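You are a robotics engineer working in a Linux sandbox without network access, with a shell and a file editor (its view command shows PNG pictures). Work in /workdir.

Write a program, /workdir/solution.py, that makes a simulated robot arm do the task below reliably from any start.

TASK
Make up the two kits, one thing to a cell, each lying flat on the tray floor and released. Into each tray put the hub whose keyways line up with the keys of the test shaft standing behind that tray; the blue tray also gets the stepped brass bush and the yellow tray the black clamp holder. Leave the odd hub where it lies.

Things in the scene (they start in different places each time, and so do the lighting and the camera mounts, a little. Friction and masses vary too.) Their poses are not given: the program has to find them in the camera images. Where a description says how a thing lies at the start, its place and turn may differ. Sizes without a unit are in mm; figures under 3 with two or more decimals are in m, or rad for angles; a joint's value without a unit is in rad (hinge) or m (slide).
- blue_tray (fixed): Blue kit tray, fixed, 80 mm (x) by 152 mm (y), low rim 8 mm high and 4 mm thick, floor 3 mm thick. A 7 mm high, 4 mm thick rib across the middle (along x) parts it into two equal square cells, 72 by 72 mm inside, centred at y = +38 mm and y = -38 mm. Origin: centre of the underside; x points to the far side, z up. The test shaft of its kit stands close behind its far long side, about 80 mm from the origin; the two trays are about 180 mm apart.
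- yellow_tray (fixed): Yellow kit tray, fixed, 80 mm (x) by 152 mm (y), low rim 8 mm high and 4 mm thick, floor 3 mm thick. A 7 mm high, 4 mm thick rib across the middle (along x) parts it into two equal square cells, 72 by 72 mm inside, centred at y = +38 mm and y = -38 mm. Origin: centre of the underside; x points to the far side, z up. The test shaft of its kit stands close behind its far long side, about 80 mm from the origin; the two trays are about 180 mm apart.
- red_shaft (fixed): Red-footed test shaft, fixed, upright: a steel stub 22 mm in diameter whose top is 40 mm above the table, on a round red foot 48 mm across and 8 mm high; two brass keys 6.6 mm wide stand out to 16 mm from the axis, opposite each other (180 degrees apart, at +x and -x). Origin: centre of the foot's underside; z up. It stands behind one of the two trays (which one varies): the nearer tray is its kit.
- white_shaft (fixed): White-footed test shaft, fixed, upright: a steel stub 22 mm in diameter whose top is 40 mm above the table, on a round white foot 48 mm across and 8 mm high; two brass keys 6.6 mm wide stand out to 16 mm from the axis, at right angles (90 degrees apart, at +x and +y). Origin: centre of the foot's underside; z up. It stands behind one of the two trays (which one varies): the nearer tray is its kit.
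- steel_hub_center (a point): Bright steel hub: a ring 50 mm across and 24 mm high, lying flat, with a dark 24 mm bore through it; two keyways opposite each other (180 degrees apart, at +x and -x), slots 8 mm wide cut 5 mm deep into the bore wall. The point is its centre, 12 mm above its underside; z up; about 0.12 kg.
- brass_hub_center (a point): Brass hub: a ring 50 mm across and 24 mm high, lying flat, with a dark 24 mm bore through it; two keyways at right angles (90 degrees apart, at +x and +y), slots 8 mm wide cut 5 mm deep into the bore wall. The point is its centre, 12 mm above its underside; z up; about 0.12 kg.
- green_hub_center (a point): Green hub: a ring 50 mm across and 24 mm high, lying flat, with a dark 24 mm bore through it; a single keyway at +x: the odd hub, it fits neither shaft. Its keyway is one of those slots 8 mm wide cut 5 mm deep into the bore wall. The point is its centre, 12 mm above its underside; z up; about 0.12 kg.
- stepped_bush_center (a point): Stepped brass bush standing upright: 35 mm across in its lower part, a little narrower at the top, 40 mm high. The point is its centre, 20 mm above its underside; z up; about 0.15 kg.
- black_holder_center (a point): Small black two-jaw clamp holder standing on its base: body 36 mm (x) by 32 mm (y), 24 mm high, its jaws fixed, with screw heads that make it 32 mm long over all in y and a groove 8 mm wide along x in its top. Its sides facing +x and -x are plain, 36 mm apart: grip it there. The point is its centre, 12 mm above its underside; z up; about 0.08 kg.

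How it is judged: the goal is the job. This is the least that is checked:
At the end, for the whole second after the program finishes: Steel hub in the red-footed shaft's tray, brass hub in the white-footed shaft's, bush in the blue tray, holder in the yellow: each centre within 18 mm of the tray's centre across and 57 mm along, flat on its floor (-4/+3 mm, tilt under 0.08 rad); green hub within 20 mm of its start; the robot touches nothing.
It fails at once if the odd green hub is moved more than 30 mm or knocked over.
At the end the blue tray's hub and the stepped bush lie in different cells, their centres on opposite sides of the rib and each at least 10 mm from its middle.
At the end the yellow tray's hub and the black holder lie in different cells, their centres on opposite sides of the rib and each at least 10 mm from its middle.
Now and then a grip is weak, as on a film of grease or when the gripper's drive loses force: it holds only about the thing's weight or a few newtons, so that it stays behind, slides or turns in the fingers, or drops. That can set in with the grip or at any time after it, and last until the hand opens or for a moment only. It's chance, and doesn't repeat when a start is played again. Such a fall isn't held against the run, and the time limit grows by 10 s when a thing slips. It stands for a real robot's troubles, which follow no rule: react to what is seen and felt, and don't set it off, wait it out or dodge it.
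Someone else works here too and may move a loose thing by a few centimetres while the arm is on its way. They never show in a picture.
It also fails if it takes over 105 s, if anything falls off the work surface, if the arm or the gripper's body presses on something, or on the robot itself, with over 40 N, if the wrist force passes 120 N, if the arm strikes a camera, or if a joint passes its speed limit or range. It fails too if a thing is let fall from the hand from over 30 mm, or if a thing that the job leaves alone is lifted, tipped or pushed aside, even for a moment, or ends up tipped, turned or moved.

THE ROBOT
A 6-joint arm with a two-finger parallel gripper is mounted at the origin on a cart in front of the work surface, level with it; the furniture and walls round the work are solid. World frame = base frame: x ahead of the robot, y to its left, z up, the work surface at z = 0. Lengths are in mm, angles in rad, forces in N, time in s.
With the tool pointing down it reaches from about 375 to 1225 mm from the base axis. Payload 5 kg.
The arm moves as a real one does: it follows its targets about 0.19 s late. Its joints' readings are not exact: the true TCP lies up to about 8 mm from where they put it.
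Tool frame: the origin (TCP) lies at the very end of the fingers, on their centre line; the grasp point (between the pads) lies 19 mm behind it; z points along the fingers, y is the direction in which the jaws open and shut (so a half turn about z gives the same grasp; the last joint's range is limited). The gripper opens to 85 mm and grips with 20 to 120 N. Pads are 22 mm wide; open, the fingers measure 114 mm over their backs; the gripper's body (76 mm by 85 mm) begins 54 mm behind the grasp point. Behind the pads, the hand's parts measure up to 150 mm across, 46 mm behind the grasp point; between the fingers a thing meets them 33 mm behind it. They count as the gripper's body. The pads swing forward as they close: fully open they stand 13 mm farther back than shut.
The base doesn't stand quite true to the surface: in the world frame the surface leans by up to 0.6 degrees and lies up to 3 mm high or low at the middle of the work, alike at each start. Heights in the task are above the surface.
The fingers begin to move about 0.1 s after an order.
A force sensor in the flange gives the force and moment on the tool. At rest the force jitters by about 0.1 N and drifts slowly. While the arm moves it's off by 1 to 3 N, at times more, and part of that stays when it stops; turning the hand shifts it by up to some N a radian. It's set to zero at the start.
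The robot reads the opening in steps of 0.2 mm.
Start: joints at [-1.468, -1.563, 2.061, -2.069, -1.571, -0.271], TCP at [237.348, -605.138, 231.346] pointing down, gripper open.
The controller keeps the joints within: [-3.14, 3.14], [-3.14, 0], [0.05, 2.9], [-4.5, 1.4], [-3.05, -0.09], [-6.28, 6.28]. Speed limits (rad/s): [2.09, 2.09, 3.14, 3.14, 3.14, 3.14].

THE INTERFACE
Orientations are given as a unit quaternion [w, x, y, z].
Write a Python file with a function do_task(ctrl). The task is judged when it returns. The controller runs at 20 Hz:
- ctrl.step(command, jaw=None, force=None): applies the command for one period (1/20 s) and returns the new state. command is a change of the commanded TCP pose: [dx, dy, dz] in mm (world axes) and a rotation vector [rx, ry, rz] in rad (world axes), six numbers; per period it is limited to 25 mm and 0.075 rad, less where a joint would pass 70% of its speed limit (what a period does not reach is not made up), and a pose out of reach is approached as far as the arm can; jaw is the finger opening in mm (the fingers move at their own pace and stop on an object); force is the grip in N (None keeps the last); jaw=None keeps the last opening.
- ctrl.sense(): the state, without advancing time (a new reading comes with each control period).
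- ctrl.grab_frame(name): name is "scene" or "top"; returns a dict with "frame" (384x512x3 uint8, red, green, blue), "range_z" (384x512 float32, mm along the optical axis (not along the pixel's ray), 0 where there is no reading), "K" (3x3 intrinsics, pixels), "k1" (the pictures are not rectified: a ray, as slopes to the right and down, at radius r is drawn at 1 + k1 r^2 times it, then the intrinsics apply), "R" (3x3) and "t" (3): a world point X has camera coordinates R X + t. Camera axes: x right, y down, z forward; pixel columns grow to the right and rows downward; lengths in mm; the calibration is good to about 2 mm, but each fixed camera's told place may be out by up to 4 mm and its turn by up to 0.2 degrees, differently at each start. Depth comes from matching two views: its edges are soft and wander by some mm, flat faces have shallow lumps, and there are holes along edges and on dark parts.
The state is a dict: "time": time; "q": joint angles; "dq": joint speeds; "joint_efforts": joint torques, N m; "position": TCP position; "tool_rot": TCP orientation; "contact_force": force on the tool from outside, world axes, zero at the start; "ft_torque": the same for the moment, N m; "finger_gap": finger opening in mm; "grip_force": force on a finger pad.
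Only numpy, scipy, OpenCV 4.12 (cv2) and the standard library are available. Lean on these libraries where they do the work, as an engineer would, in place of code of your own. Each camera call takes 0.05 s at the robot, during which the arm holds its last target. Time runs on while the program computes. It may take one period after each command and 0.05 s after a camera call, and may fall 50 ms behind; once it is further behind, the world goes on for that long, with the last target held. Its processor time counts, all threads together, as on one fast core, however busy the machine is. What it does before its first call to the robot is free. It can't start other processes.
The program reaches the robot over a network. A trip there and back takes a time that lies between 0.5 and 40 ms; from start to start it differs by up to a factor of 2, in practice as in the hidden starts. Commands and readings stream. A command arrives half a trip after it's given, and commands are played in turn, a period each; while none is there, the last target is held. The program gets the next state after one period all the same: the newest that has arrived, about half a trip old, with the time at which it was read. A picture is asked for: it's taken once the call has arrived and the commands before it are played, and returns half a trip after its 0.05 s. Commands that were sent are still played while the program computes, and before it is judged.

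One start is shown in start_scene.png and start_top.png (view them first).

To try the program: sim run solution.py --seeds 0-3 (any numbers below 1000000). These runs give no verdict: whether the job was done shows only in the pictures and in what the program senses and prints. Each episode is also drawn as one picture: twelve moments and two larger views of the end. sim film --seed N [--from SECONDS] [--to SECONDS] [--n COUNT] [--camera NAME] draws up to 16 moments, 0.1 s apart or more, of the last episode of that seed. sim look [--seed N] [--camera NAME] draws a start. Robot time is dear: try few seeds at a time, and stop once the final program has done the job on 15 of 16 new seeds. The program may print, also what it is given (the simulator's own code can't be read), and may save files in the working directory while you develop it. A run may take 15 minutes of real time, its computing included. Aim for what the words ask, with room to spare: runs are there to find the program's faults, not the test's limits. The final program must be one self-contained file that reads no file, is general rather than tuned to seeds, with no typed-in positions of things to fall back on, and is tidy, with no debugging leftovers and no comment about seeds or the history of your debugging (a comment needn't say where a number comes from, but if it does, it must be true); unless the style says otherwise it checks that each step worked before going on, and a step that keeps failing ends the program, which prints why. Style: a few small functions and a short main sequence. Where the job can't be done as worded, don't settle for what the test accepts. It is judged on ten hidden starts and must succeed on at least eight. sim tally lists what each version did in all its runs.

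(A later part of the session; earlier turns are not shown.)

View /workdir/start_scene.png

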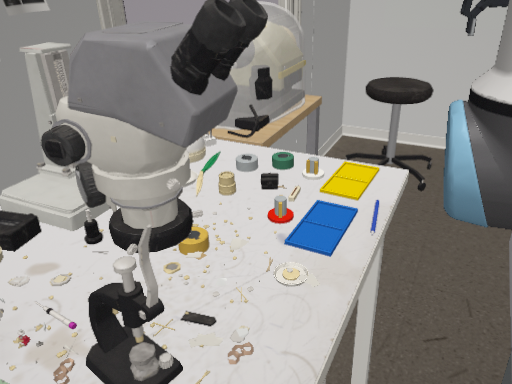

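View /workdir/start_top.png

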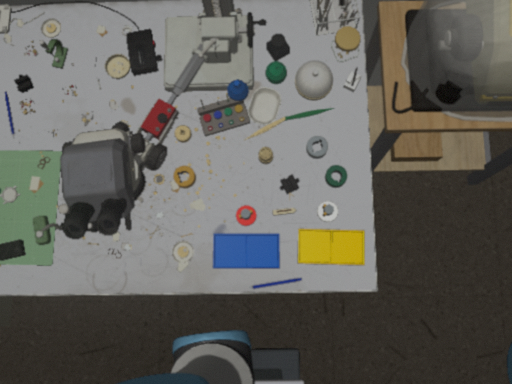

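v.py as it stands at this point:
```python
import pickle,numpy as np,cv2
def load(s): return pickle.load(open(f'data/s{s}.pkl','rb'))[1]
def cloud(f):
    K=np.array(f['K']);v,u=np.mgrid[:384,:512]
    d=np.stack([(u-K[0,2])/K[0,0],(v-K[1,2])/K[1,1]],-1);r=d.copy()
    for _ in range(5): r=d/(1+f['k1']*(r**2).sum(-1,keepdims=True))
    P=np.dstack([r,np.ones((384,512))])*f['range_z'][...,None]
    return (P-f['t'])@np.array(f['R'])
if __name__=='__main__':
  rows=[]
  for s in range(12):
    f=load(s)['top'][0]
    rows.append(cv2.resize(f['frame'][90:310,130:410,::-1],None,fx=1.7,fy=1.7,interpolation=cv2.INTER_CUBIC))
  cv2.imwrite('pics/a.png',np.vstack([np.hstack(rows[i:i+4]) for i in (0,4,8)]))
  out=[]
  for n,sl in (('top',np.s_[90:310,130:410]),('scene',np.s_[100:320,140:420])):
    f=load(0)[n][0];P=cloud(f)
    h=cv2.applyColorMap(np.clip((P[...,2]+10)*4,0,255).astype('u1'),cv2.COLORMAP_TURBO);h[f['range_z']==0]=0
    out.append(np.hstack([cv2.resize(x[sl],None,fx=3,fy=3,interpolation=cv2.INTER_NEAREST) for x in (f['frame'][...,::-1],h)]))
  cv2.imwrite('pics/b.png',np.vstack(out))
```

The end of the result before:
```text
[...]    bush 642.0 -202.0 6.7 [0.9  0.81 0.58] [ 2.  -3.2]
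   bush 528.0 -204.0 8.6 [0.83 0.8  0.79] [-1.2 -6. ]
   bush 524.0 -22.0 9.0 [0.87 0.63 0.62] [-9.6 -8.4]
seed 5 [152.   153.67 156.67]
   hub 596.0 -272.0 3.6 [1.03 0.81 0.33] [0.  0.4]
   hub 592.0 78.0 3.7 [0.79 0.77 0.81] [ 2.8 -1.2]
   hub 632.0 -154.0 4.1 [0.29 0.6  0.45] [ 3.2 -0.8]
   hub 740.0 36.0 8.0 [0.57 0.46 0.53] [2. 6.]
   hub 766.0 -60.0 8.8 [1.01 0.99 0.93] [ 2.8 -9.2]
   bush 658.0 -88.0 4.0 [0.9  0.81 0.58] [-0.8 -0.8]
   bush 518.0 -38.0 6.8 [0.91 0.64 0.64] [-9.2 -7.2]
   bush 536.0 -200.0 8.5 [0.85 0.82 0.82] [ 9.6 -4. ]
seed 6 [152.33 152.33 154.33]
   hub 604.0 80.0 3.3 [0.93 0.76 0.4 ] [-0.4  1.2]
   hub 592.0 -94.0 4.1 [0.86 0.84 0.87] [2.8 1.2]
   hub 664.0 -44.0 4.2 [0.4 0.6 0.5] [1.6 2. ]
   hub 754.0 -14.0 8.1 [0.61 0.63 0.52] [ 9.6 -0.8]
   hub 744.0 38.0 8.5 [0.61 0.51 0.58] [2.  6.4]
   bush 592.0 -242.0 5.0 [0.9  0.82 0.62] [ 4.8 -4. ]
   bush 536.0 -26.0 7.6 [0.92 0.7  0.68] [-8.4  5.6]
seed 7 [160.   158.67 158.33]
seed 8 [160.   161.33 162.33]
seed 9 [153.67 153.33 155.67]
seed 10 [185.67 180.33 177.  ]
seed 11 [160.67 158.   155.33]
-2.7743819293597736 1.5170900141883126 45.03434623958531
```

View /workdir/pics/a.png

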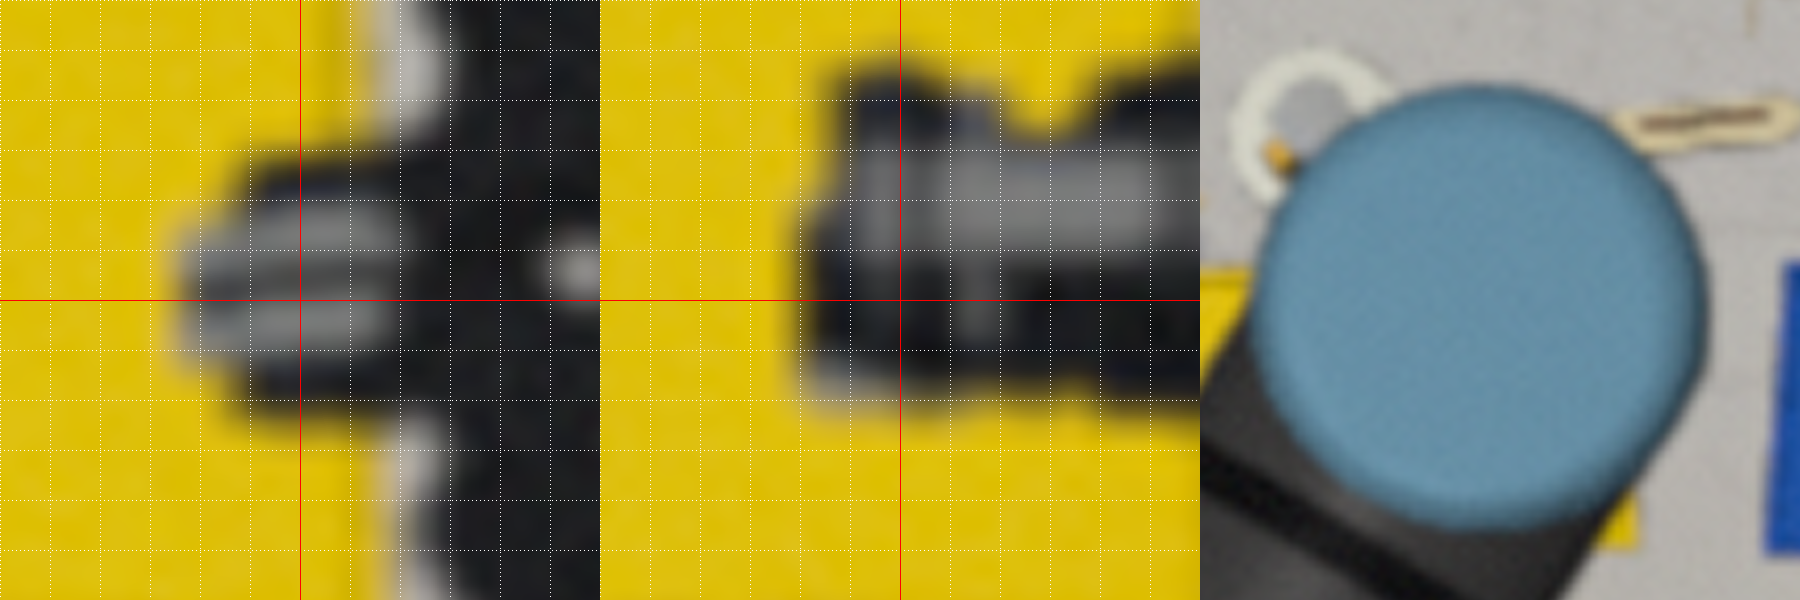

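```bash
cd /workdir; cat > solution.py <<'E'
"""Make up two kits: a hub and one more part into the two cells of each tray.

Positions are in the bench frame: x and y as the top camera sees them, z the height above
the work surface. The arm is tied to that frame by touching a tray floor and by showing its
fingertips to the camera. Then it repeats: survey the bench, move one part that is not in
its cell. Lengths are in mm, angles in rad, forces in N.
"""
from collections import Counter, namedtuple

import cv2
import numpy as np
from scipy import ndimage
from scipy.spatial.transform import Rotation

# colour is the top face's red, green and blue relative to the work surface's
Kind = namedtuple("Kind", "width bore height colour")
KINDS = {
    "steel hub": Kind(50, 24, 24, (0.80, 0.80, 0.82)),
    "brass hub": Kind(50, 24, 24, (0.98, 0.77, 0.33)),
    "bush": Kind(35, 0, 40, (0.89, 0.81, 0.58)),
    "holder": Kind(36, 0, 24, (0.22, 0.22, 0.22)),
}
Part = namedtuple("Part", "name xy yaw")
Plan = namedtuple("Plan", "part pick place rot route")

FLOOR, CELL_OFFSET, SHAFT_OFFSET = 3.0, 38.0, 80.0
IN_CELL = 9.0               # a part this near a cell's centre is clear of rim and rib
TIP_HEIGHT = 8.0            # fingertips above a held part's underside, to clear the rim
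APPROACH_PLAY, RELEASE_PLAY = 24.0, 12.0     # jaw opening beyond the part's width
LIFT = 52.0
GRIP = 25.0
MIN_CLEARANCE, GOOD_CLEARANCE = 5.0, 18.0
FAST, CARRY, LOWER, SLOW, CREEP = 400.0, 220.0, 120.0, 25.0, 5.0     # mm/s
TURN_RATE = 1.2             # rad/s
TOUCH, BUMP = 4.0, 25.0     # changes of force that stop a slow and a fast move
MAX_TRIES = 4
RATE = 20
PARK = (420.0, -360.0, 110.0)                # the arm hides nothing from the top camera here
JAWS_ALONG_X = -np.pi / 2
UP = np.array([0.0, 0.0, 1.0])

PITCH = 2.0                 # of the map of the workspace
GRID = np.dstack(np.meshgrid(np.arange(330, 900, PITCH), np.arange(-400, 300, PITCH), indexing="ij"))
LEVELS = np.r_[11:60:4, 60:420:20]


class Retry(Exception):
    """A step failed with nothing held aloft: look again and have another go."""


class Failure(Exception):
    """The job cannot go on."""


# ---------------------------------------------------------------- seeing

def square(half, pitch=1.0):
    """Grid of xy offsets about zero."""
    ticks = np.arange(-half, half + pitch / 2, pitch)
    return np.dstack(np.meshgrid(ticks, ticks, indexing="ij"))


def unit(angle):
    return np.array([np.cos(angle), np.sin(angle)])


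class View:
    """A few averaged pictures from the top camera, as colour and height over the bench."""

    def __init__(self, ctrl, count, plane=None):
        frames = [ctrl.grab_frame("top") for _ in range(count)]
        self.K, self.R, self.t = (np.array(frames[0][key], float) for key in ("K", "R", "t"))
        self.distortion = np.array([frames[0]["k1"], 0, 0, 0], float)
        self.eye = -self.R.T @ self.t
        self.colour = np.mean([f["frame"] for f in frames], axis=0, dtype=np.float32)
        self.ranges = np.array([f["range_z"] for f in frames])
        self.plane = plane

    def cloud(self):
        """A world point for each pixel, holes filled from the nearest reading."""
        seen = (self.ranges > 0).sum(axis=0)
        depth = (self.ranges.sum(axis=0) / np.maximum(seen, 1)).astype(np.float32)
        nearest = ndimage.distance_transform_edt(seen == 0, return_distances=False, return_indices=True)
        depth = cv2.medianBlur(depth[tuple(nearest)], 3)
        pixels = np.dstack(np.indices(depth.shape, np.float32)[::-1]).reshape(-1, 1, 2)
        rays = cv2.undistortPoints(pixels, self.K, self.distortion).reshape(*depth.shape, 2)
        return np.dstack([rays * depth[..., None], depth]) @ self.R + self.eye

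    def sample(self, image, xy, height):
        """What `image` shows at the bench points xy, `height` above the surface."""
        point = np.dstack([xy, xy @ self.plane[:2] + self.plane[2] + height]) @ self.R.T + self.t
        ray = point[..., :2] / point[..., 2:]
        ray *= 1 + self.distortion[0] * (ray ** 2).sum(axis=2, keepdims=True)
        pixel = ray * np.diag(self.K)[:2] + self.K[:2, 2]
        return cv2.remap(image, pixel.astype(np.float32), None, cv2.INTER_LINEAR)


def fit_plane(points):
    """The work surface as z = a x + b y + c."""
    points = points[abs(points[:, 2]) < 20][::5]
    for _ in range(4):
        design = np.c_[points[:, :2], np.ones(len(points))]
        plane = np.linalg.lstsq(design, points[:, 2], rcond=None)[0]
        error = points[:, 2] - design @ plane
        points = points[abs(error) < 2 * error.std()]
    return plane


def survey(ctrl, plane=None):
    """Look at the whole bench; adds per-pixel heights and a height map to the view."""
    view = View(ctrl, 3, plane)
    cloud = view.cloud()
    index = np.rint((cloud[..., :2] - GRID[0, 0]) / PITCH).astype(int)
    mapped = ((index >= 0) & (index < GRID.shape[:2])).all(axis=2)
    if plane is None:
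        view.plane = fit_plane(cloud[mapped])
    view.height = (cloud[..., 2] - cloud[..., :2] @ view.plane[:2] - view.plane[2]).astype(np.float32)
    view.colour /= np.median(view.colour[mapped & (abs(view.height) < 3)], axis=0)
    view.map = np.zeros(GRID.shape[:2], np.float32)
    np.maximum.at(view.map, tuple(index[mapped].T), view.height[mapped])
    return view


def find_tray(mask, name):
    """Centre and the two cell centres of the tray that is the largest blob in `mask`."""
    labels, count = ndimage.label(mask)
    if count:
        points = GRID[ndimage.binary_fill_holes(labels == 1 + np.bincount(labels[mask] - 1).argmax())]
        variance, axes = np.linalg.eigh(np.cov(points.T))
        if np.allclose(np.sqrt(12 * variance), (80, 152), atol=10):
            return points.mean(axis=0) + np.outer((-CELL_OFFSET, CELL_OFFSET), axes[:, 1])
    raise Failure(f"cannot find the {name} tray")


def find_kits(view):
    """For each part, the two cell centres of the tray it belongs in."""
    red, green, blue = cv2.split(view.sample(view.colour, GRID, 4))
    blue_tray = find_tray(blue - red > 0.3, "blue")
    yellow_tray = find_tray(np.minimum(red, green) - blue > 0.45, "yellow")
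    foot = GRID[red - np.maximum(green, blue) > 0.45]
    by_blue, by_yellow = (np.sum(np.linalg.norm(foot - tray.mean(axis=0) - (SHAFT_OFFSET, 0), axis=1) < 40)
                          for tray in (blue_tray, yellow_tray))
    if abs(by_blue - by_yellow) < 80:
        raise Failure("cannot tell which tray has the red-footed shaft")
    red_kit, white_kit = (blue_tray, yellow_tray) if by_blue > by_yellow else (yellow_tray, blue_tray)
    return {"steel hub": red_kit, "brass hub": white_kit, "bush": blue_tray, "holder": yellow_tray}


def footprint(name, xy, yaw=0.0):
    """1 where the offsets xy lie on the part, else 0."""
    if name == "holder":
        x, y = abs(xy @ unit(yaw)), abs(xy @ unit(yaw + np.pi / 2))
        return np.float32((x <= 18) & (y <= 16) | (x <= 4) & (y <= 23))     # body, screw heads
    across = 2 * np.linalg.norm(xy, axis=2)
    return np.float32((across >= KINDS[name].bore) & (across <= KINDS[name].width))


def fit_outline(view, name, xy):
    """Match the part's silhouette near xy; None if it is not there."""
    kind, reach = KINDS[name], 9
    patch = square(30 + reach)
    colour = view.sample(view.colour, xy + patch, kind.height / 2)
    ground = np.median(colour[abs(np.linalg.norm(patch, axis=2) - kind.width / 2 - 8) < 3], axis=0)
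    contrast = np.linalg.norm(colour - ground, axis=2)
    contrast = np.minimum(contrast, np.median(contrast[footprint(name, patch) > 0]))
    best_score, best = 0.7, None
    for yaw in np.radians(np.arange(0, 180, 4)) if name == "holder" else [0.0]:
        shape = cv2.GaussianBlur(footprint(name, square(30), yaw), None, 1.5)
        _, score, _, (col, row) = cv2.minMaxLoc(cv2.matchTemplate(contrast, shape, cv2.TM_CCOEFF_NORMED))
        if score > best_score:
            best_score, best = score, Part(name, xy + (row - reach, col - reach), yaw)
    return best


def find_part(view, name):
    """The place that best fits the part's relief and colour; None if none fits."""
    kind, patch = KINDS[name], square(32, PITCH)
    height = np.clip(view.sample(view.height, GRID, kind.height), -10, 60)
    shape = cv2.GaussianBlur(footprint(name, patch), None, 1.5)
    relief, face = shape * kind.height, np.float32(shape > 0.8)
    window = np.float32(np.linalg.norm(patch, axis=2) < kind.width / 2 + 7)
    window /= window.sum()
    misfit = (cv2.filter2D(height ** 2, -1, window) - 2 * cv2.filter2D(height, -1, window * relief)
              + (window * relief ** 2).sum())
    colour = cv2.filter2D(view.sample(view.colour, GRID, kind.height), -1, face / face.sum())
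    cost = np.sqrt(abs(misfit)) + 20 * np.linalg.norm(colour - kind.colour, axis=2)
    best = np.unravel_index(cost.argmin(), cost.shape)
    return fit_outline(view, name, GRID[best]) if cost[best] < 13 else None


# ---------------------------------------------------------------- planning

def hand(yaw, lean=0.0):
    """Tool pointing down, turned by `yaw`, then leaning about its jaw axis."""
    return Rotation.from_euler("ZXY", [yaw, np.pi, lean])


def leaning_right(angle, rot):
    """`rot` tipped so that the wrist swings towards -y."""
    return Rotation.from_euler("x", angle) * rot


def set_back(gap):
    """How far the fingertips stand behind the TCP at this opening."""
    return 13 * (gap / 85) ** 2.5


def tip_height(rot, gap):
    """Height of the fingers' lowest corner relative to the TCP."""
    rise = abs(rot.as_matrix()[2])
    return set_back(gap) * rise[2] - 11 * rise[0]


def free_room(view, part):
    """For each of LEVELS, the distance to the nearest other thing that reaches it."""
    others = view.map * (np.linalg.norm(GRID - part.xy, axis=2) > KINDS[part.name].width / 2 + 10)
    return np.array([cv2.distanceTransform(np.uint8(others < level), cv2.DIST_L2, 5)
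                     for level in LEVELS]) * PITCH


def room_at(room, points):
    level = np.maximum(np.searchsorted(LEVELS, points[..., 2]) - 1, 0)
    index = np.clip(np.rint((points[..., :2] - GRID[0, 0]) / PITCH), 0, np.array(GRID.shape[:2]) - 1).astype(int)
    return room[level, index[..., 0], index[..., 1]]


def clearance(room, tcp, rot, gap):
    """Least sideways room round the hand and the wrist, which are modelled as discs."""
    # tool x, y, distance behind the TCP, radius
    discs = [(x, side * (gap / 2 + 7), set_back(gap), 8) for x in (-5, 5) for side in (-1, 1)]
    discs += [(0, side * y, back, radius) for side in (-1, 1)
              for y, back, radius in ((gap / 2 + 12, 30, 14), (58, 55, 19), (58, 95, 19))]
    discs += [(0, 0, back, radius) for back, radius in ((70, 45), (120, 45), (165, 52), (230, 54), (289, 54))]
    discs = np.array(discs)
    centres = tcp + rot.apply(discs[:, :3] * (1, 1, -1))
    wrist = centres[-1]
    reach = np.linalg.norm(wrist[:2])
    if reach < 385:
        return -np.inf
    left = np.r_[unit(np.arctan2(wrist[1], wrist[0]) + np.arccos(174 / reach)), 0]     # normal of the arm's plane
    outward = np.cross(rot.apply(UP), left)
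    housing = wrist - 120 * outward / np.linalg.norm(outward) + 15 * left - 45 * UP
    return (room_at(room, np.vstack([centres, housing])) - np.r_[discs[:, 3], 60]).min()


def grasp_point(xy, base, rot, width):
    """TCP position for holding a part whose underside is at height `base`."""
    return np.r_[xy + rot.apply(10 * UP)[:2], base + TIP_HEIGHT - tip_height(rot, width)]


def plan_route(room, start, goal, rot, width):
    """A curve from start to goal that keeps the load from passing over other things."""
    low, high = np.minimum(start, goal)[:2] - 50, np.maximum(start, goal)[:2] + (30, 0)
    knots = np.dstack(np.meshgrid(*np.linspace(low, high, 6).T)).reshape(-1, 2)
    knots = np.c_[knots, np.full(len(knots), goal[2])]
    u = np.linspace(0, 1, 30)[:, None]
    curves = ((1 - u) ** 3 * start + 3 * u * (1 - u) ** 2 * knots[:, None, None]
              + 3 * u ** 2 * (1 - u) * knots[None, :, None] + u ** 3 * goal).reshape(-1, len(u), 3)
    overlap = np.maximum(width / 2 + 15 - room_at(room, curves[:, 1:] * (1, 1, 0) + 16 * UP), 0)
    cost = (np.linalg.norm(np.diff(curves, axis=1), axis=2) * (1 + overlap / 4)).sum(axis=1)
    for curve in curves[np.argsort(cost)[:100]]:
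        if all(clearance(room, point, rot, width) > MIN_CLEARANCE for point in curve[::3]):
            return curve
    return None


def plan_transfer(view, part, parts, kits):
    """Choose a free cell and a hand pose with room at both ends; None if there is none."""
    width, room = KINDS[part.name].width, free_room(view, part)
    others = [other.xy for other in parts if other is not part]
    cells = [cell for cell in kits[part.name] if all(np.linalg.norm(cell - xy) > 55 for xy in others)]
    near_tray = np.linalg.norm(np.vstack(list(kits.values())) - part.xy, axis=1).min() < 75
    if part.name == "holder":       # by the screw-head sides only if the plain ones cannot be reached
        yaws = [((part.yaw + np.pi / 2) % np.pi - np.pi, 0), (part.yaw - np.pi, 100)]
    else:
        yaws = [(yaw, 3 * abs(yaw - JAWS_ALONG_X)) for yaw in np.radians(np.arange(-180, 0, 15))]
    options = []
    for cell in cells:
        for yaw, penalty in yaws:
            for lean in (0, -0.15, -0.3, -0.45):
                rot = hand(yaw, lean)
                pick = grasp_point(part.xy, FLOOR * near_tray, rot, width)
                place = grasp_point(cell, FLOOR, rot, width)
                least = min(clearance(room, pick, rot, width + APPROACH_PLAY),
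                            clearance(room, place, rot, width + RELEASE_PLAY))
                if least > MIN_CLEARANCE:
                    cost = penalty - 15 * lean - min(least, GOOD_CLEARANCE) + np.linalg.norm(place - pick) / 100
                    options.append((cost, pick, place, rot))
    for _, pick, place, rot in sorted(options, key=lambda option: option[0])[:5]:
        route = plan_route(room, pick + LIFT * UP, place + LIFT * UP, rot, width)
        if route is not None:
            return Plan(part, pick, place, rot, route)
    return None


# ---------------------------------------------------------------- moving

class Arm:
    """Force-guarded moves, given in the bench frame."""

    def __init__(self, ctrl, slope):
        self.ctrl, self.slope = ctrl, slope
        self.shift = np.zeros(3)
        self.state = ctrl.sense()
        self.target = np.array(self.state["position"], float)
        self.rot = Rotation.from_quat(np.roll(self.state["tool_rot"], -1))
        self.holding = False

    def to_robot(self, point):
        return point + self.shift + np.multiply.outer(point[..., :2] @ self.slope, UP)

    def step(self, target, rot, jaw=None):
        command = np.r_[target - self.target, (rot * self.rot.inv()).as_rotvec()]
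        self.state = self.ctrl.step(command, jaw=jaw, force=GRIP)
        self.target, self.rot = target, rot
        if self.holding and self.state["finger_gap"] < 6:
            self.holding = False
            raise Retry("it slipped out of the fingers")

    def recoil(self, heading):
        """Break off a contact at once, then wait just short of it."""
        self.contact = np.array(self.state["position"], float)
        for back in (5, 3, 0.5, 0.5, 0.5, 0.5, 0.5, 0.5):
            self.step(self.contact - back * heading, self.rot)

    def probe(self, points, rot=None, speed=FAST, jaw=None, limit=TOUCH):
        """Run smoothly through `points` and come to rest. True if a contact stopped it."""
        path = np.vstack([self.target, self.to_robot(np.array(points, float))])
        along = np.r_[0, np.cumsum(np.linalg.norm(np.diff(path, axis=0), axis=1) + 1e-9)]
        first = self.rot
        turn = np.zeros(3) if rot is None else (rot * first.inv()).as_rotvec()
        cruise = int(RATE * max(along[-1] / speed, np.linalg.norm(turn) / TURN_RATE)) + 1
        pace = np.convolve(np.ones(cruise), np.hanning(3 + int(min(speed, 200) / 20))[1:-1])
        at_rest, heading = np.array(self.state["contact_force"]), -UP
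        for share in np.r_[np.cumsum(pace) / pace.sum(), np.ones(RATE)]:
            target = np.array([np.interp(share * along[-1], along, axis) for axis in path.T])
            self.step(target, Rotation.from_rotvec(share * turn) * first, jaw)
            lag = self.target - self.state["position"]
            if np.linalg.norm(lag) > 0.3:
                heading = lag / np.linalg.norm(lag)
            if np.linalg.norm(self.state["contact_force"] - at_rest) > limit:
                self.recoil(heading)
                return True
            if share == 1 and np.linalg.norm(lag) < 1:
                return False
        raise Failure("the arm did not reach its target")

    def move(self, points, rot=None, speed=FAST, jaw=None):
        """A move on which nothing should be met."""
        if self.probe(points, rot, speed, jaw, BUMP):
            raise Failure("the arm bumped into something")

    def rise(self, height):
        """Go straight up to at least this height."""
        point = self.target - self.shift
        self.move(np.r_[point[:2], max(height, point[2] - point[:2] @ self.slope)], speed=CARRY)

    def set_jaws(self, gap):
        """Order an opening, wait for the fingers to stop, and return where they did."""
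        readings = []
        while len(readings) < 5 or np.ptp(readings[-3:]) > 0.3 and len(readings) < 2 * RATE:
            self.step(self.target, self.rot, gap)
            readings.append(self.state["finger_gap"])
        return readings[-1]

    def park(self):
        self.move(PARK, leaning_right(0.4, hand(JAWS_ALONG_X)))


def calibrate(arm, plane, cells):
    """Tie the arm to the bench frame, using the empty yellow tray."""
    cell, centre = cells[0], cells.mean(axis=0)
    arm.shift[2] = -cell @ arm.slope
    arm.move(np.r_[cell, 70], hand(JAWS_ALONG_X), jaw=0)
    arm.move(np.r_[cell, 18], speed=LOWER)
    if not arm.probe(np.r_[cell, -12], speed=CREEP):
        raise Failure("did not feel the tray floor")
    arm.shift[2] += arm.contact[2] - arm.to_robot(np.r_[cell, FLOOR])[2]

    lean, height, patch = 0.6, 50, square(22, 0.5)
    arm.rise(25)
    arm.move(np.r_[centre, height], leaning_right(lean, hand(JAWS_ALONG_X)))
    view = View(arm.ctrl, 3, plane)
    _, green, blue = cv2.split(view.sample(view.colour, centre + patch + (0, 10), height + 11 * np.sin(lean)))
    yellow = green - blue
    fingers = patch[yellow < np.percentile(yellow, 80) / 2] + (0, 10)
    if not 100 < len(fingers) < yellow.size / 2:
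        raise Failure("cannot see the fingertips over the tray")
    end = fingers[:, 1].max()
    error = np.array([fingers[fingers[:, 1] > end - 4, 0].mean(), end - 11 * np.cos(lean)])
    if np.linalg.norm(error) > 19:
        raise Failure("the fingertips are not where the joints put them")
    arm.shift[:2] -= error


def check_unmoved(arm, view, plan):
    """Stop beside the part, leaning out of the camera's way, and see that it is still there."""
    part, axes = plan.part, plan.rot.as_matrix()
    sight = (view.eye[:2] - part.xy) / view.eye[2]
    beside = part.xy + 95 * sight - (0, 45 + 45 * abs(axes[1, 1]))
    extra_lean = max(0.45 - sight[1] - np.arcsin(axes[1, 2]), 0)
    arm.move(np.r_[beside, 95], leaning_right(extra_lean, plan.rot), jaw=KINDS[part.name].width + APPROACH_PLAY)
    now = fit_outline(View(arm.ctrl, 2, view.plane), part.name, part.xy)
    if now is None or np.linalg.norm(now.xy - part.xy) > 3 or abs(np.sin(now.yaw - part.yaw)) > 0.2:
        raise Retry("it has been moved")


def pick(arm, plan):
    """Come down round the part, creeping where the fingertips pass its top, and grip it."""
    kind = KINDS[plan.part.name]
    to_top = kind.height - TIP_HEIGHT - set_back(kind.width + APPROACH_PLAY) + set_back(kind.width)
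    arm.move(plan.pick + LIFT * UP, plan.rot)
    arm.move(plan.pick + (to_top + 3) * UP, speed=LOWER)
    if arm.probe(plan.pick + (to_top - 3) * UP, speed=CREEP) or arm.probe(plan.pick, speed=SLOW, limit=2 * TOUCH):
        raise Retry("the fingers came down on something")
    gap = arm.set_jaws(0)
    low, high = (30, 48) if plan.part.name == "holder" else (kind.width - 2.5, kind.width + 2.5)
    if not low < gap < high or arm.state["grip_force"] < GRIP / 2:
        force = arm.state["grip_force"]
        arm.set_jaws(kind.width + APPROACH_PLAY)
        raise Retry(f"poor grip ({gap:.1f} mm, {force:.0f} N)")
    arm.holding = True
    return gap


def place(arm, plan, gap):
    """Carry the part to its cell, lower it until it is felt to stand, and let go."""
    arm.move(plan.route[0], speed=LOWER)
    arm.move(plan.route, speed=CARRY)
    arm.move(plan.place + 30 * UP, speed=LOWER)
    if abs(arm.state["finger_gap"] - gap) < 1.5:     # else it has slid and hangs lower
        arm.probe(plan.place + 3 * UP, speed=SLOW, limit=1.5 * TOUCH)
    arm.probe(plan.place - 5 * UP, speed=CREEP)
    arm.holding = False
    if arm.set_jaws(gap + RELEASE_PLAY) < gap + RELEASE_PLAY / 2:
        raise Failure("the fingers did not open")


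def make_kits(ctrl):
    view = survey(ctrl)
    kits = find_kits(view)
    arm = Arm(ctrl, view.plane[:2])
    calibrate(arm, view.plane, kits["holder"])
    tries = Counter()
    while True:
        arm.park()
        view = survey(ctrl, view.plane)
        parts = [part for part in (find_part(view, name) for name in KINDS) if part]
        todo = [part for part in parts if abs(kits[part.name] - part.xy).max(axis=1).min() > IN_CELL]
        if len(parts) == len(KINDS) and not todo:
            return
        plan = next(filter(None, (plan_transfer(view, part, parts, kits) for part in todo)), None)
        name = plan.part.name if plan else None
        tries[name] += 1
        if tries[name] > MAX_TRIES:
            unseen = sorted(set(KINDS) - {part.name for part in parts})
            raise Failure(f"the {name} is not in its cell after {MAX_TRIES} tries" if plan else
                          f"not found: {unseen}; no clear way to move: {[part.name for part in todo]}")
        if plan:
            try:
                check_unmoved(arm, view, plan)
                place(arm, plan, pick(arm, plan))
            except Retry as why:
                print(f"{arm.state['time']:.1f} s, {name}: {why}; trying again")
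            arm.rise(plan.place[2] + LIFT)


def do_task(ctrl):
    try:
        make_kits(ctrl)
        print("Both kits are made up.")
    except Failure as why:
        print(f"Stopped: {why}")
E
cat > off.py <<'E'
import pickle,time,sys,numpy as np,cv2
import solution as S
np.set_printoptions(precision=1,suppress=True)
class C:
    def __init__(s,k): s.f=pickle.load(open(f'data/s{k}.pkl','rb'))[1];s.i=0
    def grab_frame(s,n): s.i+=1;return s.f[n][s.i%4]
src=open('solution.py').read().replace("    return fit_outline(view, name, GRID[best])","    c2=cost.copy();c2[np.linalg.norm(GRID-GRID[best],axis=2)<25]=99;print('   ',name,round(cost[best],1),round(c2.min(),1),GRID[best],colour[best].round(2).tolist().__repr__()[:0],end=' ')\n    return fit_outline(view, name, GRID[best])").replace("    return best\n","    print(round(best_score,2),best and best.xy-xy)\n    return best\n")
exec(src,S.__dict__)
T=[]
for k in range(12):
    t=time.process_time();v=S.survey(C(k));t1=time.process_time();kits=S.find_kits(v);print('seed',k)
    parts=[p for p in (S.find_part(v,n) for n in S.KINDS) if p];t2=time.process_time()
    im=np.clip(v.sample(v.colour,S.square(225,1)[::-1,::-1]+(590,-90),12)*170,0,255).astype('u1')[...,::-1].copy()
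    px=lambda p:(int(135-p[1]),int(815-p[0]))
    for p in parts:
        t3=time.process_time();pl=S.plan_transfer(v,p,parts,kits)
        cv2.circle(im,px(p.xy),S.KINDS[p.name].width//2,(0,0,255))
        if not pl: print('   NO PLAN',p);continue
        e=pl.rot.as_matrix();w=S.KINDS[p.name].width
        print('     ',p.name,p.xy,'yaw',round(np.degrees(np.arctan2(e[1,1],e[0,1]))%180),round(np.degrees(p.yaw)),'lean',round(np.arccos(-e[2,2]),2),'clr',round(S.clearance(S.free_room(v,p),pl.pick,pl.rot,w+24)),'t',round(time.process_time()-t3,2))
        cv2.line(im,px(p.xy+e[:2,1]*(w/2+26)),px(p.xy-e[:2,1]*(w/2+26)),(255,0,255),1)
        cv2.polylines(im,[np.array([px(q) for q in pl.route])],False,(0,120,0))
    print('   t',round(t1-t,2),round(t2-t1,2))
    T.append(im)
cv2.imwrite('pics/a.png',np.vstack([np.hstack(T[i:i+4]) for i in (0,4,8)]))
E
python3 off.py
```

View /workdir/pics/a.png

```text
seed 0
    steel hub 3.8 12.1 [ 696. -150.]  0.83 [0. 2.]
    brass hub 4.3 13.5 [ 598. -276.]  0.92 [ 0. -2.]
    bush 8.0 14.8 [658.  76.]  0.83 [3. 2.]
    holder 7.6 10.7 [594. -94.]  0.98 [4. 0.]
      steel hub [ 696. -148.] yaw 0 0 lean 0.0 clr 44 t 0.1
      brass hub [ 598. -278.] yaw 0 0 lean 0.0 clr 34 t 0.12
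      bush [661.  78.] yaw 150 0 lean 0.3 clr 18 t 0.12
      holder [598. -94.] yaw 72 72 lean 0.0 clr 60 t 0.07
   t 0.08 0.31
seed 1
    steel hub 6.0 10.3 [656.  18.]  0.86 [-3. -5.]
    brass hub 7.4 14.5 [ 632. -280.]  0.91 [1. 0.]
    bush 8.6 12.6 [ 694. -128.]  0.88 [1. 0.]
    holder 8.1 12.0 [610. -50.]  0.99 [3. 2.]
      steel hub [653.  13.] yaw 0 0 lean 0.0 clr 27 t 0.15
      brass hub [ 633. -280.] yaw 0 0 lean 0.0 clr 28 t 0.14
      bush [ 695. -128.] yaw 0 0 lean 0.0 clr 56 t 0.13
      holder [613. -48.] yaw 152 152 lean 0.0 clr 41 t 0.09
   t 0.07 0.33
seed 2
    steel hub 3.8 11.6 [630. -38.]  0.86 [-3.  0.]
    brass hub 4.7 14.0 [588. 104.]  0.92 [ 0. -1.]
    bush 7.6 13.8 [ 680. -198.]  0.88 [ 2. -2.]
    holder 6.0 12.9 [ 586. -248.]  0.98 [ 3. -1.]
      steel hub [627. -38.] yaw 0 0 lean 0.0 clr 24 t 0.12
      brass hub [588. 103.] yaw 165 0 lean 0.45 clr 23 t 0.12
      bush [ 682. -200.] yaw 0 0 lean 0.0 clr 24 t 0.12
      holder [ 589. -249.] yaw 76 76 lean nan clr 46 t 0.09
   t 0.1 0.36
seed 3
    steel hub 4.6 12.2 [650. -10.]  0.85 [-1.  1.]
    brass hub 7.2 13.2 [ 604. -298.]  0.92 [-1.  2.]
    bush 4.8 14.2 [ 632. -150.]  0.91 [-1. -1.]
    holder 7.9 12.4 [588. -88.]  0.98 [3. 0.]
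      steel hub [649.  -9.] yaw 0 0 lean 0.0 clr 33 t 0.12
      brass hub [ 603. -296.] yaw 0 0 lean 0.0 clr 18 t 0.11
      bush [ 631. -151.] yaw 0 0 lean 0.0 clr 31 t 0.11
      holder [591. -88.] yaw 172 172 lean 0.0 clr 26 t 0.1
   t 0.09 0.36
seed 4
    steel hub 4.8 12.2 [656. -32.]  0.88 [-3. -2.]
    brass hub 5.8 14.0 [ 584. -264.]  0.93 [-1. -1.]
    bush 5.9 16.7 [ 642. -202.]  0.91 [ 1. -2.]
    holder 5.1 12.4 [600.  26.]  0.98 [3. 0.]
      steel hub [653. -34.] yaw 0 0 lean 0.0 clr 30 t 0.14
      brass hub [ 583. -265.] yaw 0 0 lean 0.0 clr 32 t 0.15
      bush [ 643. -204.] yaw 0 0 lean 0.0 clr 27 t 0.15
      holder [603.  26.] yaw 92 92 lean 0.0 clr 20 t 0.1
   t 0.1 0.41
seed 5
    steel hub 4.2 11.0 [594.  78.]  0.85 [ 0. -3.]
    brass hub 4.5 13.6 [ 596. -270.]  0.91 [-2.  0.]
    bush 7.2 13.2 [660. -88.]  0.9 [-2.  0.]
    holder 7.8 11.0 [596. -38.]  0.98 [3. 0.]
      steel hub [594.  75.] yaw 0 0 lean 0.15 clr 25 t 0.13
      brass hub [ 594. -270.] yaw 0 0 lean 0.0 clr 35 t 0.13
      bush [658. -88.] yaw 0 0 lean 0.0 clr 26 t 0.11
      holder [599. -38.] yaw 32 32 lean 0.0 clr 18 t 0.07
   t 0.09 0.39
seed 6
    steel hub 3.9 11.5 [590. -94.]  0.89 [0. 1.]
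    brass hub 5.3 13.9 [604.  80.]  0.91 [-2. -1.]
    bush 8.9 14.1 [ 592. -242.]  0.92 [ 1. -2.]
    holder 11.5 11.9 [ 678. -138.]  0.97 [ 4. -2.]
      steel hub [590. -93.] yaw 0 0 lean 0.0 clr 25 t 0.14
      brass hub [602.  79.] yaw 0 0 lean 0.15 clr 18 t 0.12
      bush [ 593. -244.] yaw 30 0 lean 0.0 clr 18 t 0.13
      holder [ 682. -140.] yaw 96 96 lean 0.0 clr 32 t 0.09
   t 0.06 0.4
seed 7
    steel hub 6.7 12.0 [ 588. -254.]  0.89 [-1.  0.]
    brass hub 3.8 13.7 [ 592. -142.]  0.94 [3. 1.]
    bush 6.4 13.8 [ 666. -190.]  0.9 [ 1. -4.]
    holder 7.1 11.7 [606. 100.]  0.98 [1. 1.]
      steel hub [ 587. -254.] yaw 0 0 lean 0.0 clr 20 t 0.12
      brass hub [ 595. -141.] yaw 0 0 lean 0.0 clr 29 t 0.12
      bush [ 667. -194.] yaw 105 0 lean 0.0 clr 22 t 0.12
      holder [607. 101.] yaw 168 168 lean 0.45 clr 12 t 0.09
   t 0.09 0.33
seed 8
    steel hub 5.8 11.6 [564.  72.]  0.81 [-1. -3.]
    brass hub 7.1 15.1 [ 680. -162.]  0.91 [0. 0.]
    bush 6.3 13.8 [ 586. -186.]  0.92 [ 0. -1.]
    holder 6.1 12.5 [ 586. -270.]  0.98 [2. 0.]
      steel hub [563.  69.] yaw 0 0 lean 0.15 clr 31 t 0.13
      brass hub [ 680. -162.] yaw 0 0 lean 0.0 clr 22 t 0.13
      bush [ 586. -187.] yaw 60 0 lean 0.0 clr 20 t 0.13
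      holder [ 588. -270.] yaw 176 176 lean 0.0 clr 31 t 0.1
   t 0.08 0.37
seed 9
    steel hub 4.3 12.3 [ 648. -240.]  0.86 [-1.  2.]
    brass hub 6.2 14.2 [ 700. -162.]  0.91 [ 0. -1.]
    bush 8.1 12.4 [600.  20.]  0.91 [ 1. -1.]
    holder 6.1 9.8 [ 588. -112.]  0.99 [ 3. -1.]
      steel hub [ 647. -238.] yaw 0 0 lean 0.0 clr 40 t 0.11
      brass hub [ 700. -163.] yaw 0 0 lean 0.0 clr 43 t 0.13
      bush [601.  19.] yaw 0 0 lean 0.0 clr 31 t 0.11
      holder [ 591. -113.] yaw 128 128 lean 0.0 clr 39 t 0.09
   t 0.09 0.41
seed 10
    steel hub 5.9 12.4 [600.  36.]  0.86 [0. 1.]
    brass hub 4.1 14.0 [ 626. -268.]  0.91 [ 2. -1.]
    bush 8.4 13.6 [656.  -8.]  0.88 [2. 1.]
    holder 13.1 13.8 [898. 192.]        steel hub [600.  37.] yaw 0 0 lean 0.0 clr 19 t 0.11
      brass hub [ 628. -269.] yaw 0 0 lean 0.0 clr 38 t 0.1
      bush [658.  -7.] yaw 30 0 lean 0.0 clr 24 t 0.12
   t 0.09 0.3
seed 11
    steel hub 4.7 11.3 [ 594. -256.]  0.83 [0. 0.]
    brass hub 5.3 14.2 [632. -76.]  0.93 [-1. -2.]
    bush 6.7 14.1 [ 594. -154.]  0.91 [-1. -3.]
    holder 6.7 13.0 [ 688. -146.]  0.98 [ 2. -1.]
      steel hub [ 594. -256.] yaw 0 0 lean 0.0 clr 22 t 0.1
      brass hub [631. -78.] yaw 0 0 lean 0.0 clr 36 t 0.1
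      bush [ 593. -157.] yaw 0 0 lean 0.0 clr 35 t 0.11
      holder [ 690. -147.] yaw 12 12 lean 0.0 clr 26 t 0.09
   t 0.08 0.34
<string>:219: RuntimeWarning: overflow encountered in multiply
/workdir/off.py:20: RuntimeWarning: invalid value encountered in arccos
  print('     ',p.name,p.xy,'yaw',round(np.degrees(np.arctan2(e[1,1],e[0,1]))%180),round(np.degrees(p.yaw)),'lean',round(np.arccos(-e[2,2]),2),'clr',round(S.clearance(S.free_room(v,p),pl.pick,pl.rot,w+24)),'t',round(time.process_time()-t3,2))
```

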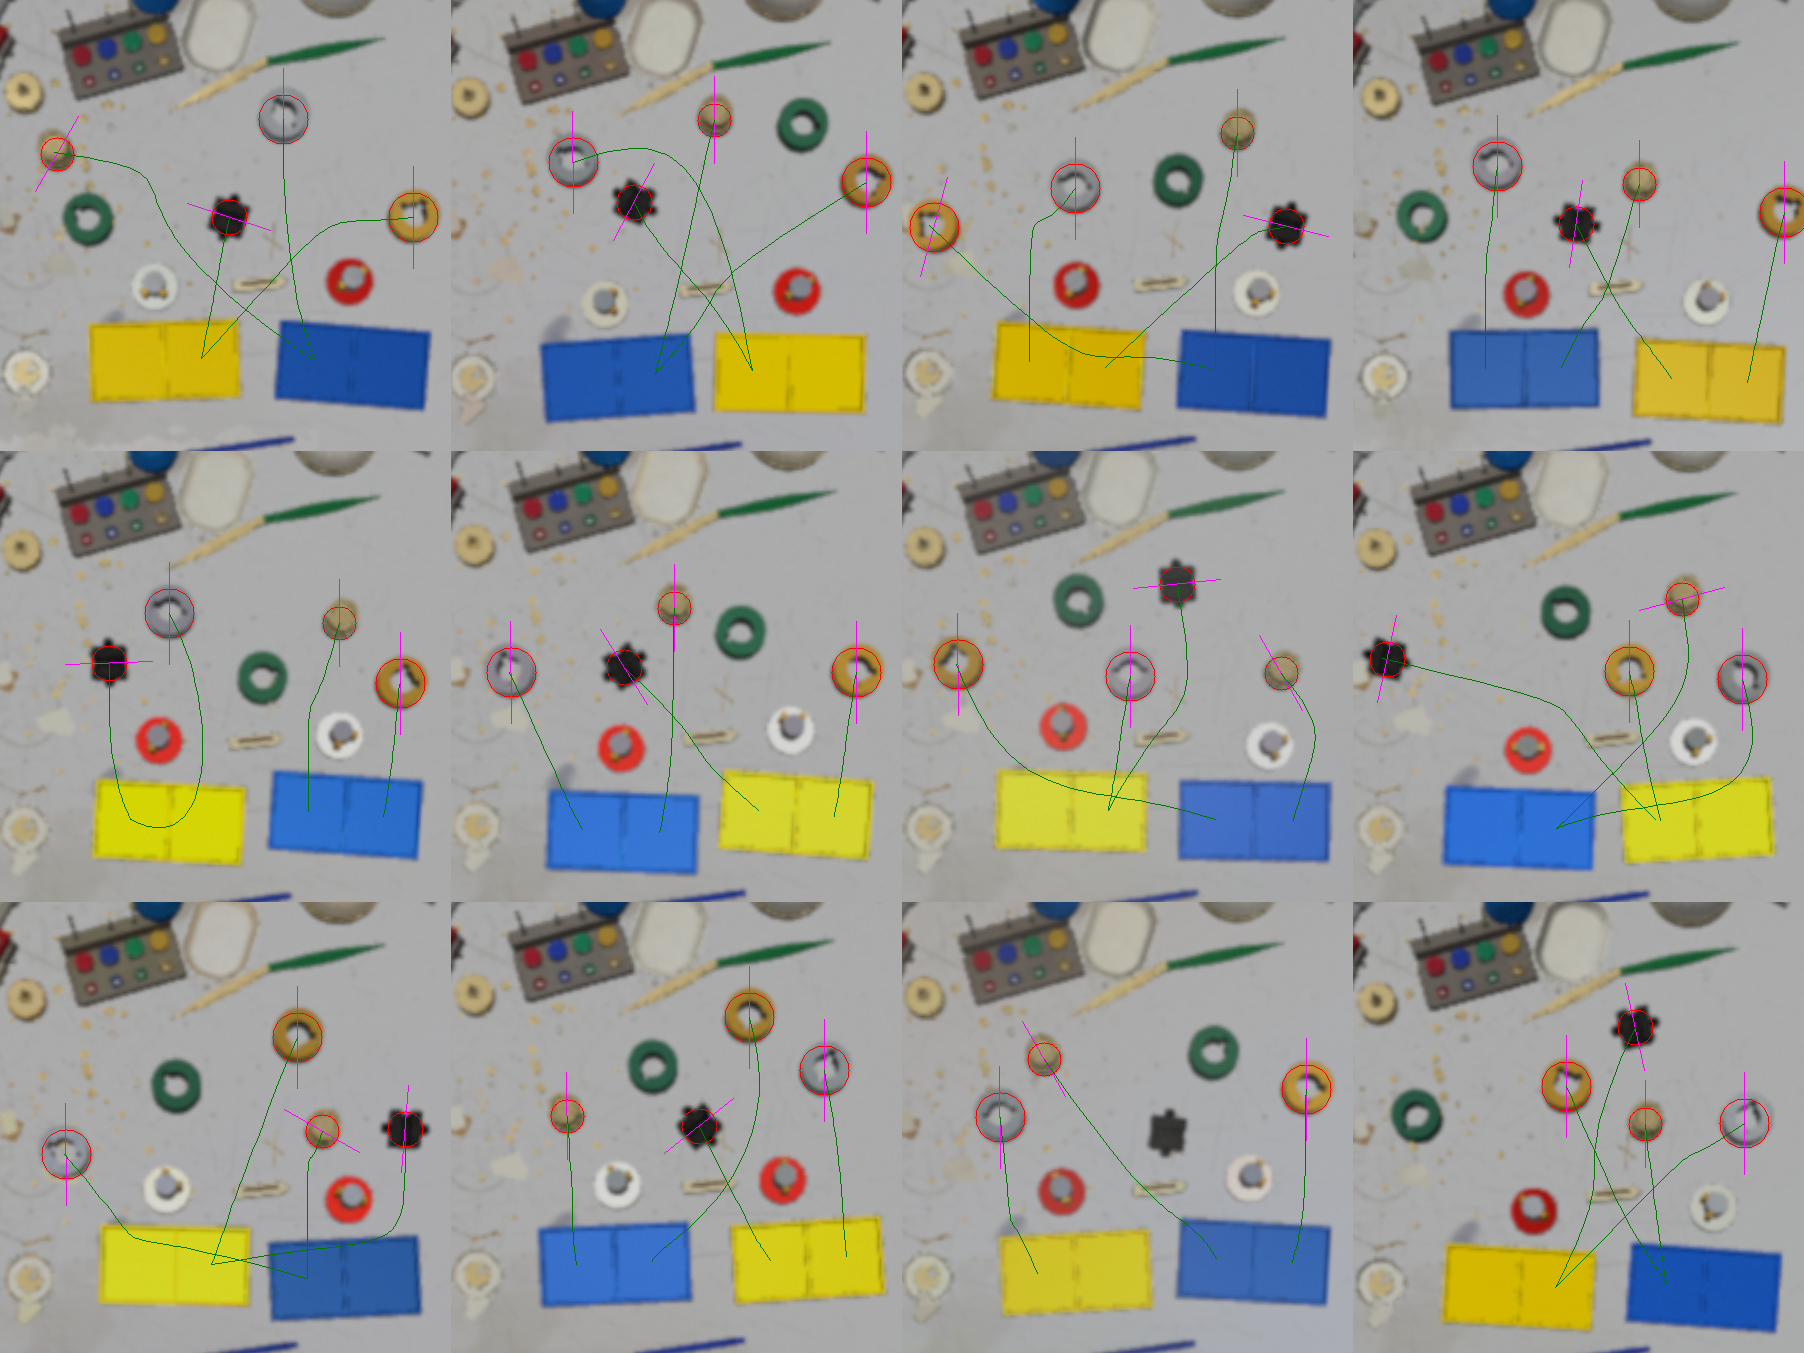

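```bash
cd /workdir; python3 - <<'E'
t=open('solution.py').read()
t=t.replace("""    view.colour /= np.median""","""    view.colour -= np.percentile(view.colour[::2, ::2], 0.5)      # haze lifts the blacks
    view.colour /= np.median""")
t=t.replace("for level in LEVELS]) * PITCH","for level in LEVELS], float) * PITCH")
open('solution.py','w').write(t)
E
cat > off2.py <<'E'
import pickle,numpy as np,cv2,sys
import solution as S
from scipy import ndimage
np.set_printoptions(precision=2,suppress=True)
class C:
    def __init__(s,k): s.f=pickle.load(open(f'data/s{k}.pkl','rb'))[1];s.i=0
    def grab_frame(s,n): s.i+=1;return s.f[n][s.i%4]
src=open('solution.py').read().replace("    return fit_outline(view, name, GRID[best])","    return cost,colour,misfit\n    return fit_outline(view, name, GRID[best])").replace("0.7, None","0.0, None").replace("    return best\n","    return best_score\n")
exec(src,S.__dict__)
V=[S.survey(C(k)) for k in range(12)]
for n in S.KINDS:
  print(n)
  for v in V:
    cost,col,mis=S.find_part(v,n)
    pk=sorted(map(tuple,np.argwhere(cost==ndimage.minimum_filter(cost,21))),key=lambda p:cost[p])[:3]
    print('  ',col[pk[0]],round(float(mis[pk[0]])**.5,1),*[f"| {S.GRID[p].astype(int)} c{cost[p]:.1f} o{S.fit_outline(v,n,S.GRID[p]):.2f}" for p in pk])
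E
python3 off2.py
```

```text
steel hub
   [0.79 0.81 0.82] 3.6 | [ 698 -150] c3.8 o0.82 | [764 -52] c12.3 o0.14 | [722 -12] c12.4 o0.08
   [0.76 0.78 0.79] 5.2 | [656  18] c6.3 o0.86 | [792  58] c10.5 o0.14 | [630 -68] c12.3 o0.11
   [0.79 0.8  0.8 ] 3.7 | [630 -38] c4.1 o0.86 | [798  50] c11.7 o0.10 | [714  22] c12.9 o0.16
   [0.76 0.74 0.78] 3.6 | [650 -10] c5.2 o0.85 | [778  76] c12.2 o0.15 | [760 -56] c12.3 o0.14
   [0.77 0.76 0.8 ] 4.0 | [656 -32] c5.1 o0.88 | [724  72] c12.3 o0.17 | [790  52] c12.6 o0.13
   [0.78 0.75 0.8 ] 3.6 | [594  78] c4.8 o0.85 | [762 -50] c11.2 o0.16 | [794  52] c11.3 o0.15
   [0.8  0.77 0.81] 3.3 | [590 -94] c4.0 o0.89 | [792  54] c11.7 o0.17 | [ 652 -148] c11.9 o0.15
   [0.7  0.72 0.71] 4.2 | [ 588 -254] c7.5 o0.89 | [794  48] c12.2 o0.16 | [608 130] c12.3 o0.21
   [0.83 0.84 0.9 ] 3.6 | [564  72] c5.5 o0.81 | [746 -46] c11.8 o0.16 | [792  48] c12.1 o0.12
   [0.76 0.79 0.8 ] 3.8 | [ 648 -240] c4.8 o0.86 | [796  52] c12.4 o0.13 | [764 -48] c12.5 o0.10
   [0.7  0.73 0.75] 4.4 | [600  36] c7.1 o0.86 | [ 552 -132] c12.1 o0.23 | [796  52] c13.0 o0.19
   [0.8  0.81 0.83] 4.2 | [ 594 -258] c4.6 o0.83 | [754 -54] c11.3 o0.21 | [790  50] c11.8 o0.09
brass hub
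   [0.99 0.78 0.3 ] 4.5 | [ 600 -276] c5.0 o0.92 | [ 696 -150] c13.4 o0.83 | [766 -36] c16.9 o0.28
   [0.89 0.65 0.27] 4.6 | [ 632 -280] c7.8 o0.91 | [654  16] c14.4 o0.86 | [758 -28] c16.0 o0.36
   [1.01 0.77 0.29] 4.1 | [588 104] c5.1 o0.92 | [630 -38] c13.9 o0.86 | [496 -38] c15.2 o0.12
   [0.93 0.73 0.34] 6.0 | [ 606 -298] c7.4 o0.92 | [648 -10] c13.1 o0.86 | [762 -40] c16.7 o0.23
   [0.9  0.69 0.25] 3.6 | [ 584 -264] c6.4 o0.93 | [654 -32] c13.9 o0.88 | [758 -28] c16.1 o0.39
   [1.   0.78 0.28] 3.9 | [ 596 -272] c5.0 o0.91 | [592  76] c13.5 o0.86 | [764 -34] c15.4 o0.35
   [0.9  0.7  0.31] 3.2 | [604  80] c5.4 o0.91 | [590 -94] c13.6 o0.89 | [760 -32] c16.6 o0.39
   [1.   0.78 0.27] 3.3 | [ 594 -142] c4.6 o0.94 | [ 588 -254] c13.7 o0.89 | [758 -30] c16.8 o0.40
   [0.87 0.66 0.23] 4.3 | [ 680 -162] c8.0 o0.91 | [760 -36] c15.0 o0.34 | [564  72] c15.5 o0.81
   [0.89 0.68 0.23] 3.9 | [ 700 -162] c7.1 o0.91 | [ 646 -240] c14.1 o0.86 | [764 -32] c16.3 o0.39
   [1.04 0.8  0.26] 3.3 | [ 628 -270] c5.2 o0.91 | [598  36] c13.9 o0.86 | [764 -32] c17.0 o0.33
   [0.93 0.73 0.3 ] 4.1 | [632 -76] c5.5 o0.93 | [474 -50] c13.9 o0.07 | [ 594 -256] c14.9 o0.83
bush
   [0.84 0.75 0.52] 6.6 | [658  76] c8.6 o0.84 | [ 534 -214] c15.4 o0.52 | [526 -20] c17.1 o0.63
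   [0.81 0.72 0.51] 6.1 | [ 694 -128] c9.0 o0.88 | [510 -20] c12.4 o0.82 | [ 522 -212] c17.0 o0.58
   [0.82 0.73 0.51] 5.6 | [ 680 -198] c8.0 o0.88 | [530 -40] c14.3 o0.53 | [ 518 -218] c15.2 o0.78
   [0.88 0.8  0.58] 4.6 | [ 634 -150] c4.8 o0.91 | [ 512 -220] c13.9 o0.82 | [520 -40] c15.3 o0.54
   [0.86 0.77 0.54] 5.0 | [ 642 -202] c6.3 o0.91 | [ 528 -204] c16.5 o0.70 | [524 -24] c17.3 o0.57
   [0.87 0.78 0.54] 6.9 | [660 -88] c7.9 o0.90 | [518 -38] c14.0 o0.55 | [ 840 -296] c15.3 o0.66
   [0.84 0.75 0.53] 8.2 | [ 592 -242] c9.9 o0.92 | [536 -26] c15.2 o0.54 | [ 838 -290] c17.3 o0.66
   [0.84 0.75 0.52] 5.2 | [ 666 -190] c7.2 o0.90 | [516 -40] c14.6 o0.59 | [ 838 -290] c17.0 o0.65
   [0.87 0.77 0.52] 5.6 | [ 586 -186] c7.0 o0.92 | [ 518 -212] c14.3 o0.53 | [524 -34] c16.3 o0.62
   [0.84 0.75 0.51] 6.8 | [600  20] c8.9 o0.91 | [ 536 -196] c13.2 o0.59 | [ 836 -292] c17.5 o0.67
   [0.83 0.74 0.51] 7.4 | [656  -8] c9.6 o0.88 | [ 538 -212] c13.2 o0.79 | [524 -26] c15.3 o0.57
   [0.84 0.76 0.55] 5.5 | [ 594 -154] c7.0 o0.91 | [506 -46] c14.3 o0.47 | [ 508 -222] c15.2 o0.73
holder
   [0.22 0.22 0.21] 7.0 | [594 -96] c7.2 o0.98 | [898 184] c11.3 o0.40 | [886 226] c12.2 o0.50
   [0.24 0.24 0.23] 6.4 | [610 -50] c7.0 o0.99 | [882 232] c11.9 o0.51 | [880 196] c12.9 o0.47
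   [0.22 0.22 0.21] 5.9 | [ 586 -250] c6.0 o0.98 | [776  20] c12.8 o0.43 | [884 226] c13.1 o0.51
   [0.22 0.21 0.21] 6.8 | [588 -86] c7.1 o0.98 | [774  12] c12.1 o0.41 | [756  38] c12.4 o0.39
   [0.22 0.21 0.21] 4.7 | [600  28] c5.0 o0.98 | [880 228] c12.4 o0.50 | [894 186] c13.1 o0.45
   [0.21 0.21 0.21] 6.4 | [598 -36] c6.7 o0.98 | [898 184] c10.9 o0.44 | [882 226] c13.2 o0.50
   [0.27 0.27 0.27] 6.0 | [ 678 -138] c7.8 o0.97 | [886 186] c12.4 o0.49 | [886 230] c14.4 o0.43
   [0.21 0.21 0.2 ] 6.6 | [606 104] c7.2 o0.98 | [876 224] c12.0 o0.49 | [890 184] c13.8 o0.45
   [0.23 0.22 0.22] 5.7 | [ 588 -272] c5.8 o0.98 | [898 182] c12.6 o0.38 | [876 220] c13.1 o0.43
   [0.21 0.21 0.2 ] 6.5 | [ 590 -116] c6.9 o0.99 | [898 184] c9.9 o0.43 | [898 230] c12.2 o0.07
   [0.29 0.29 0.28] 8.3 | [ 578 -130] c10.7 o0.98 | [774  22] c13.1 o0.43 | [884 228] c13.4 o0.49
   [0.23 0.23 0.22] 5.7 | [ 688 -144] c6.0 o0.98 | [880 186] c13.0 o0.49 | [756  42] c13.3 o0.40
```

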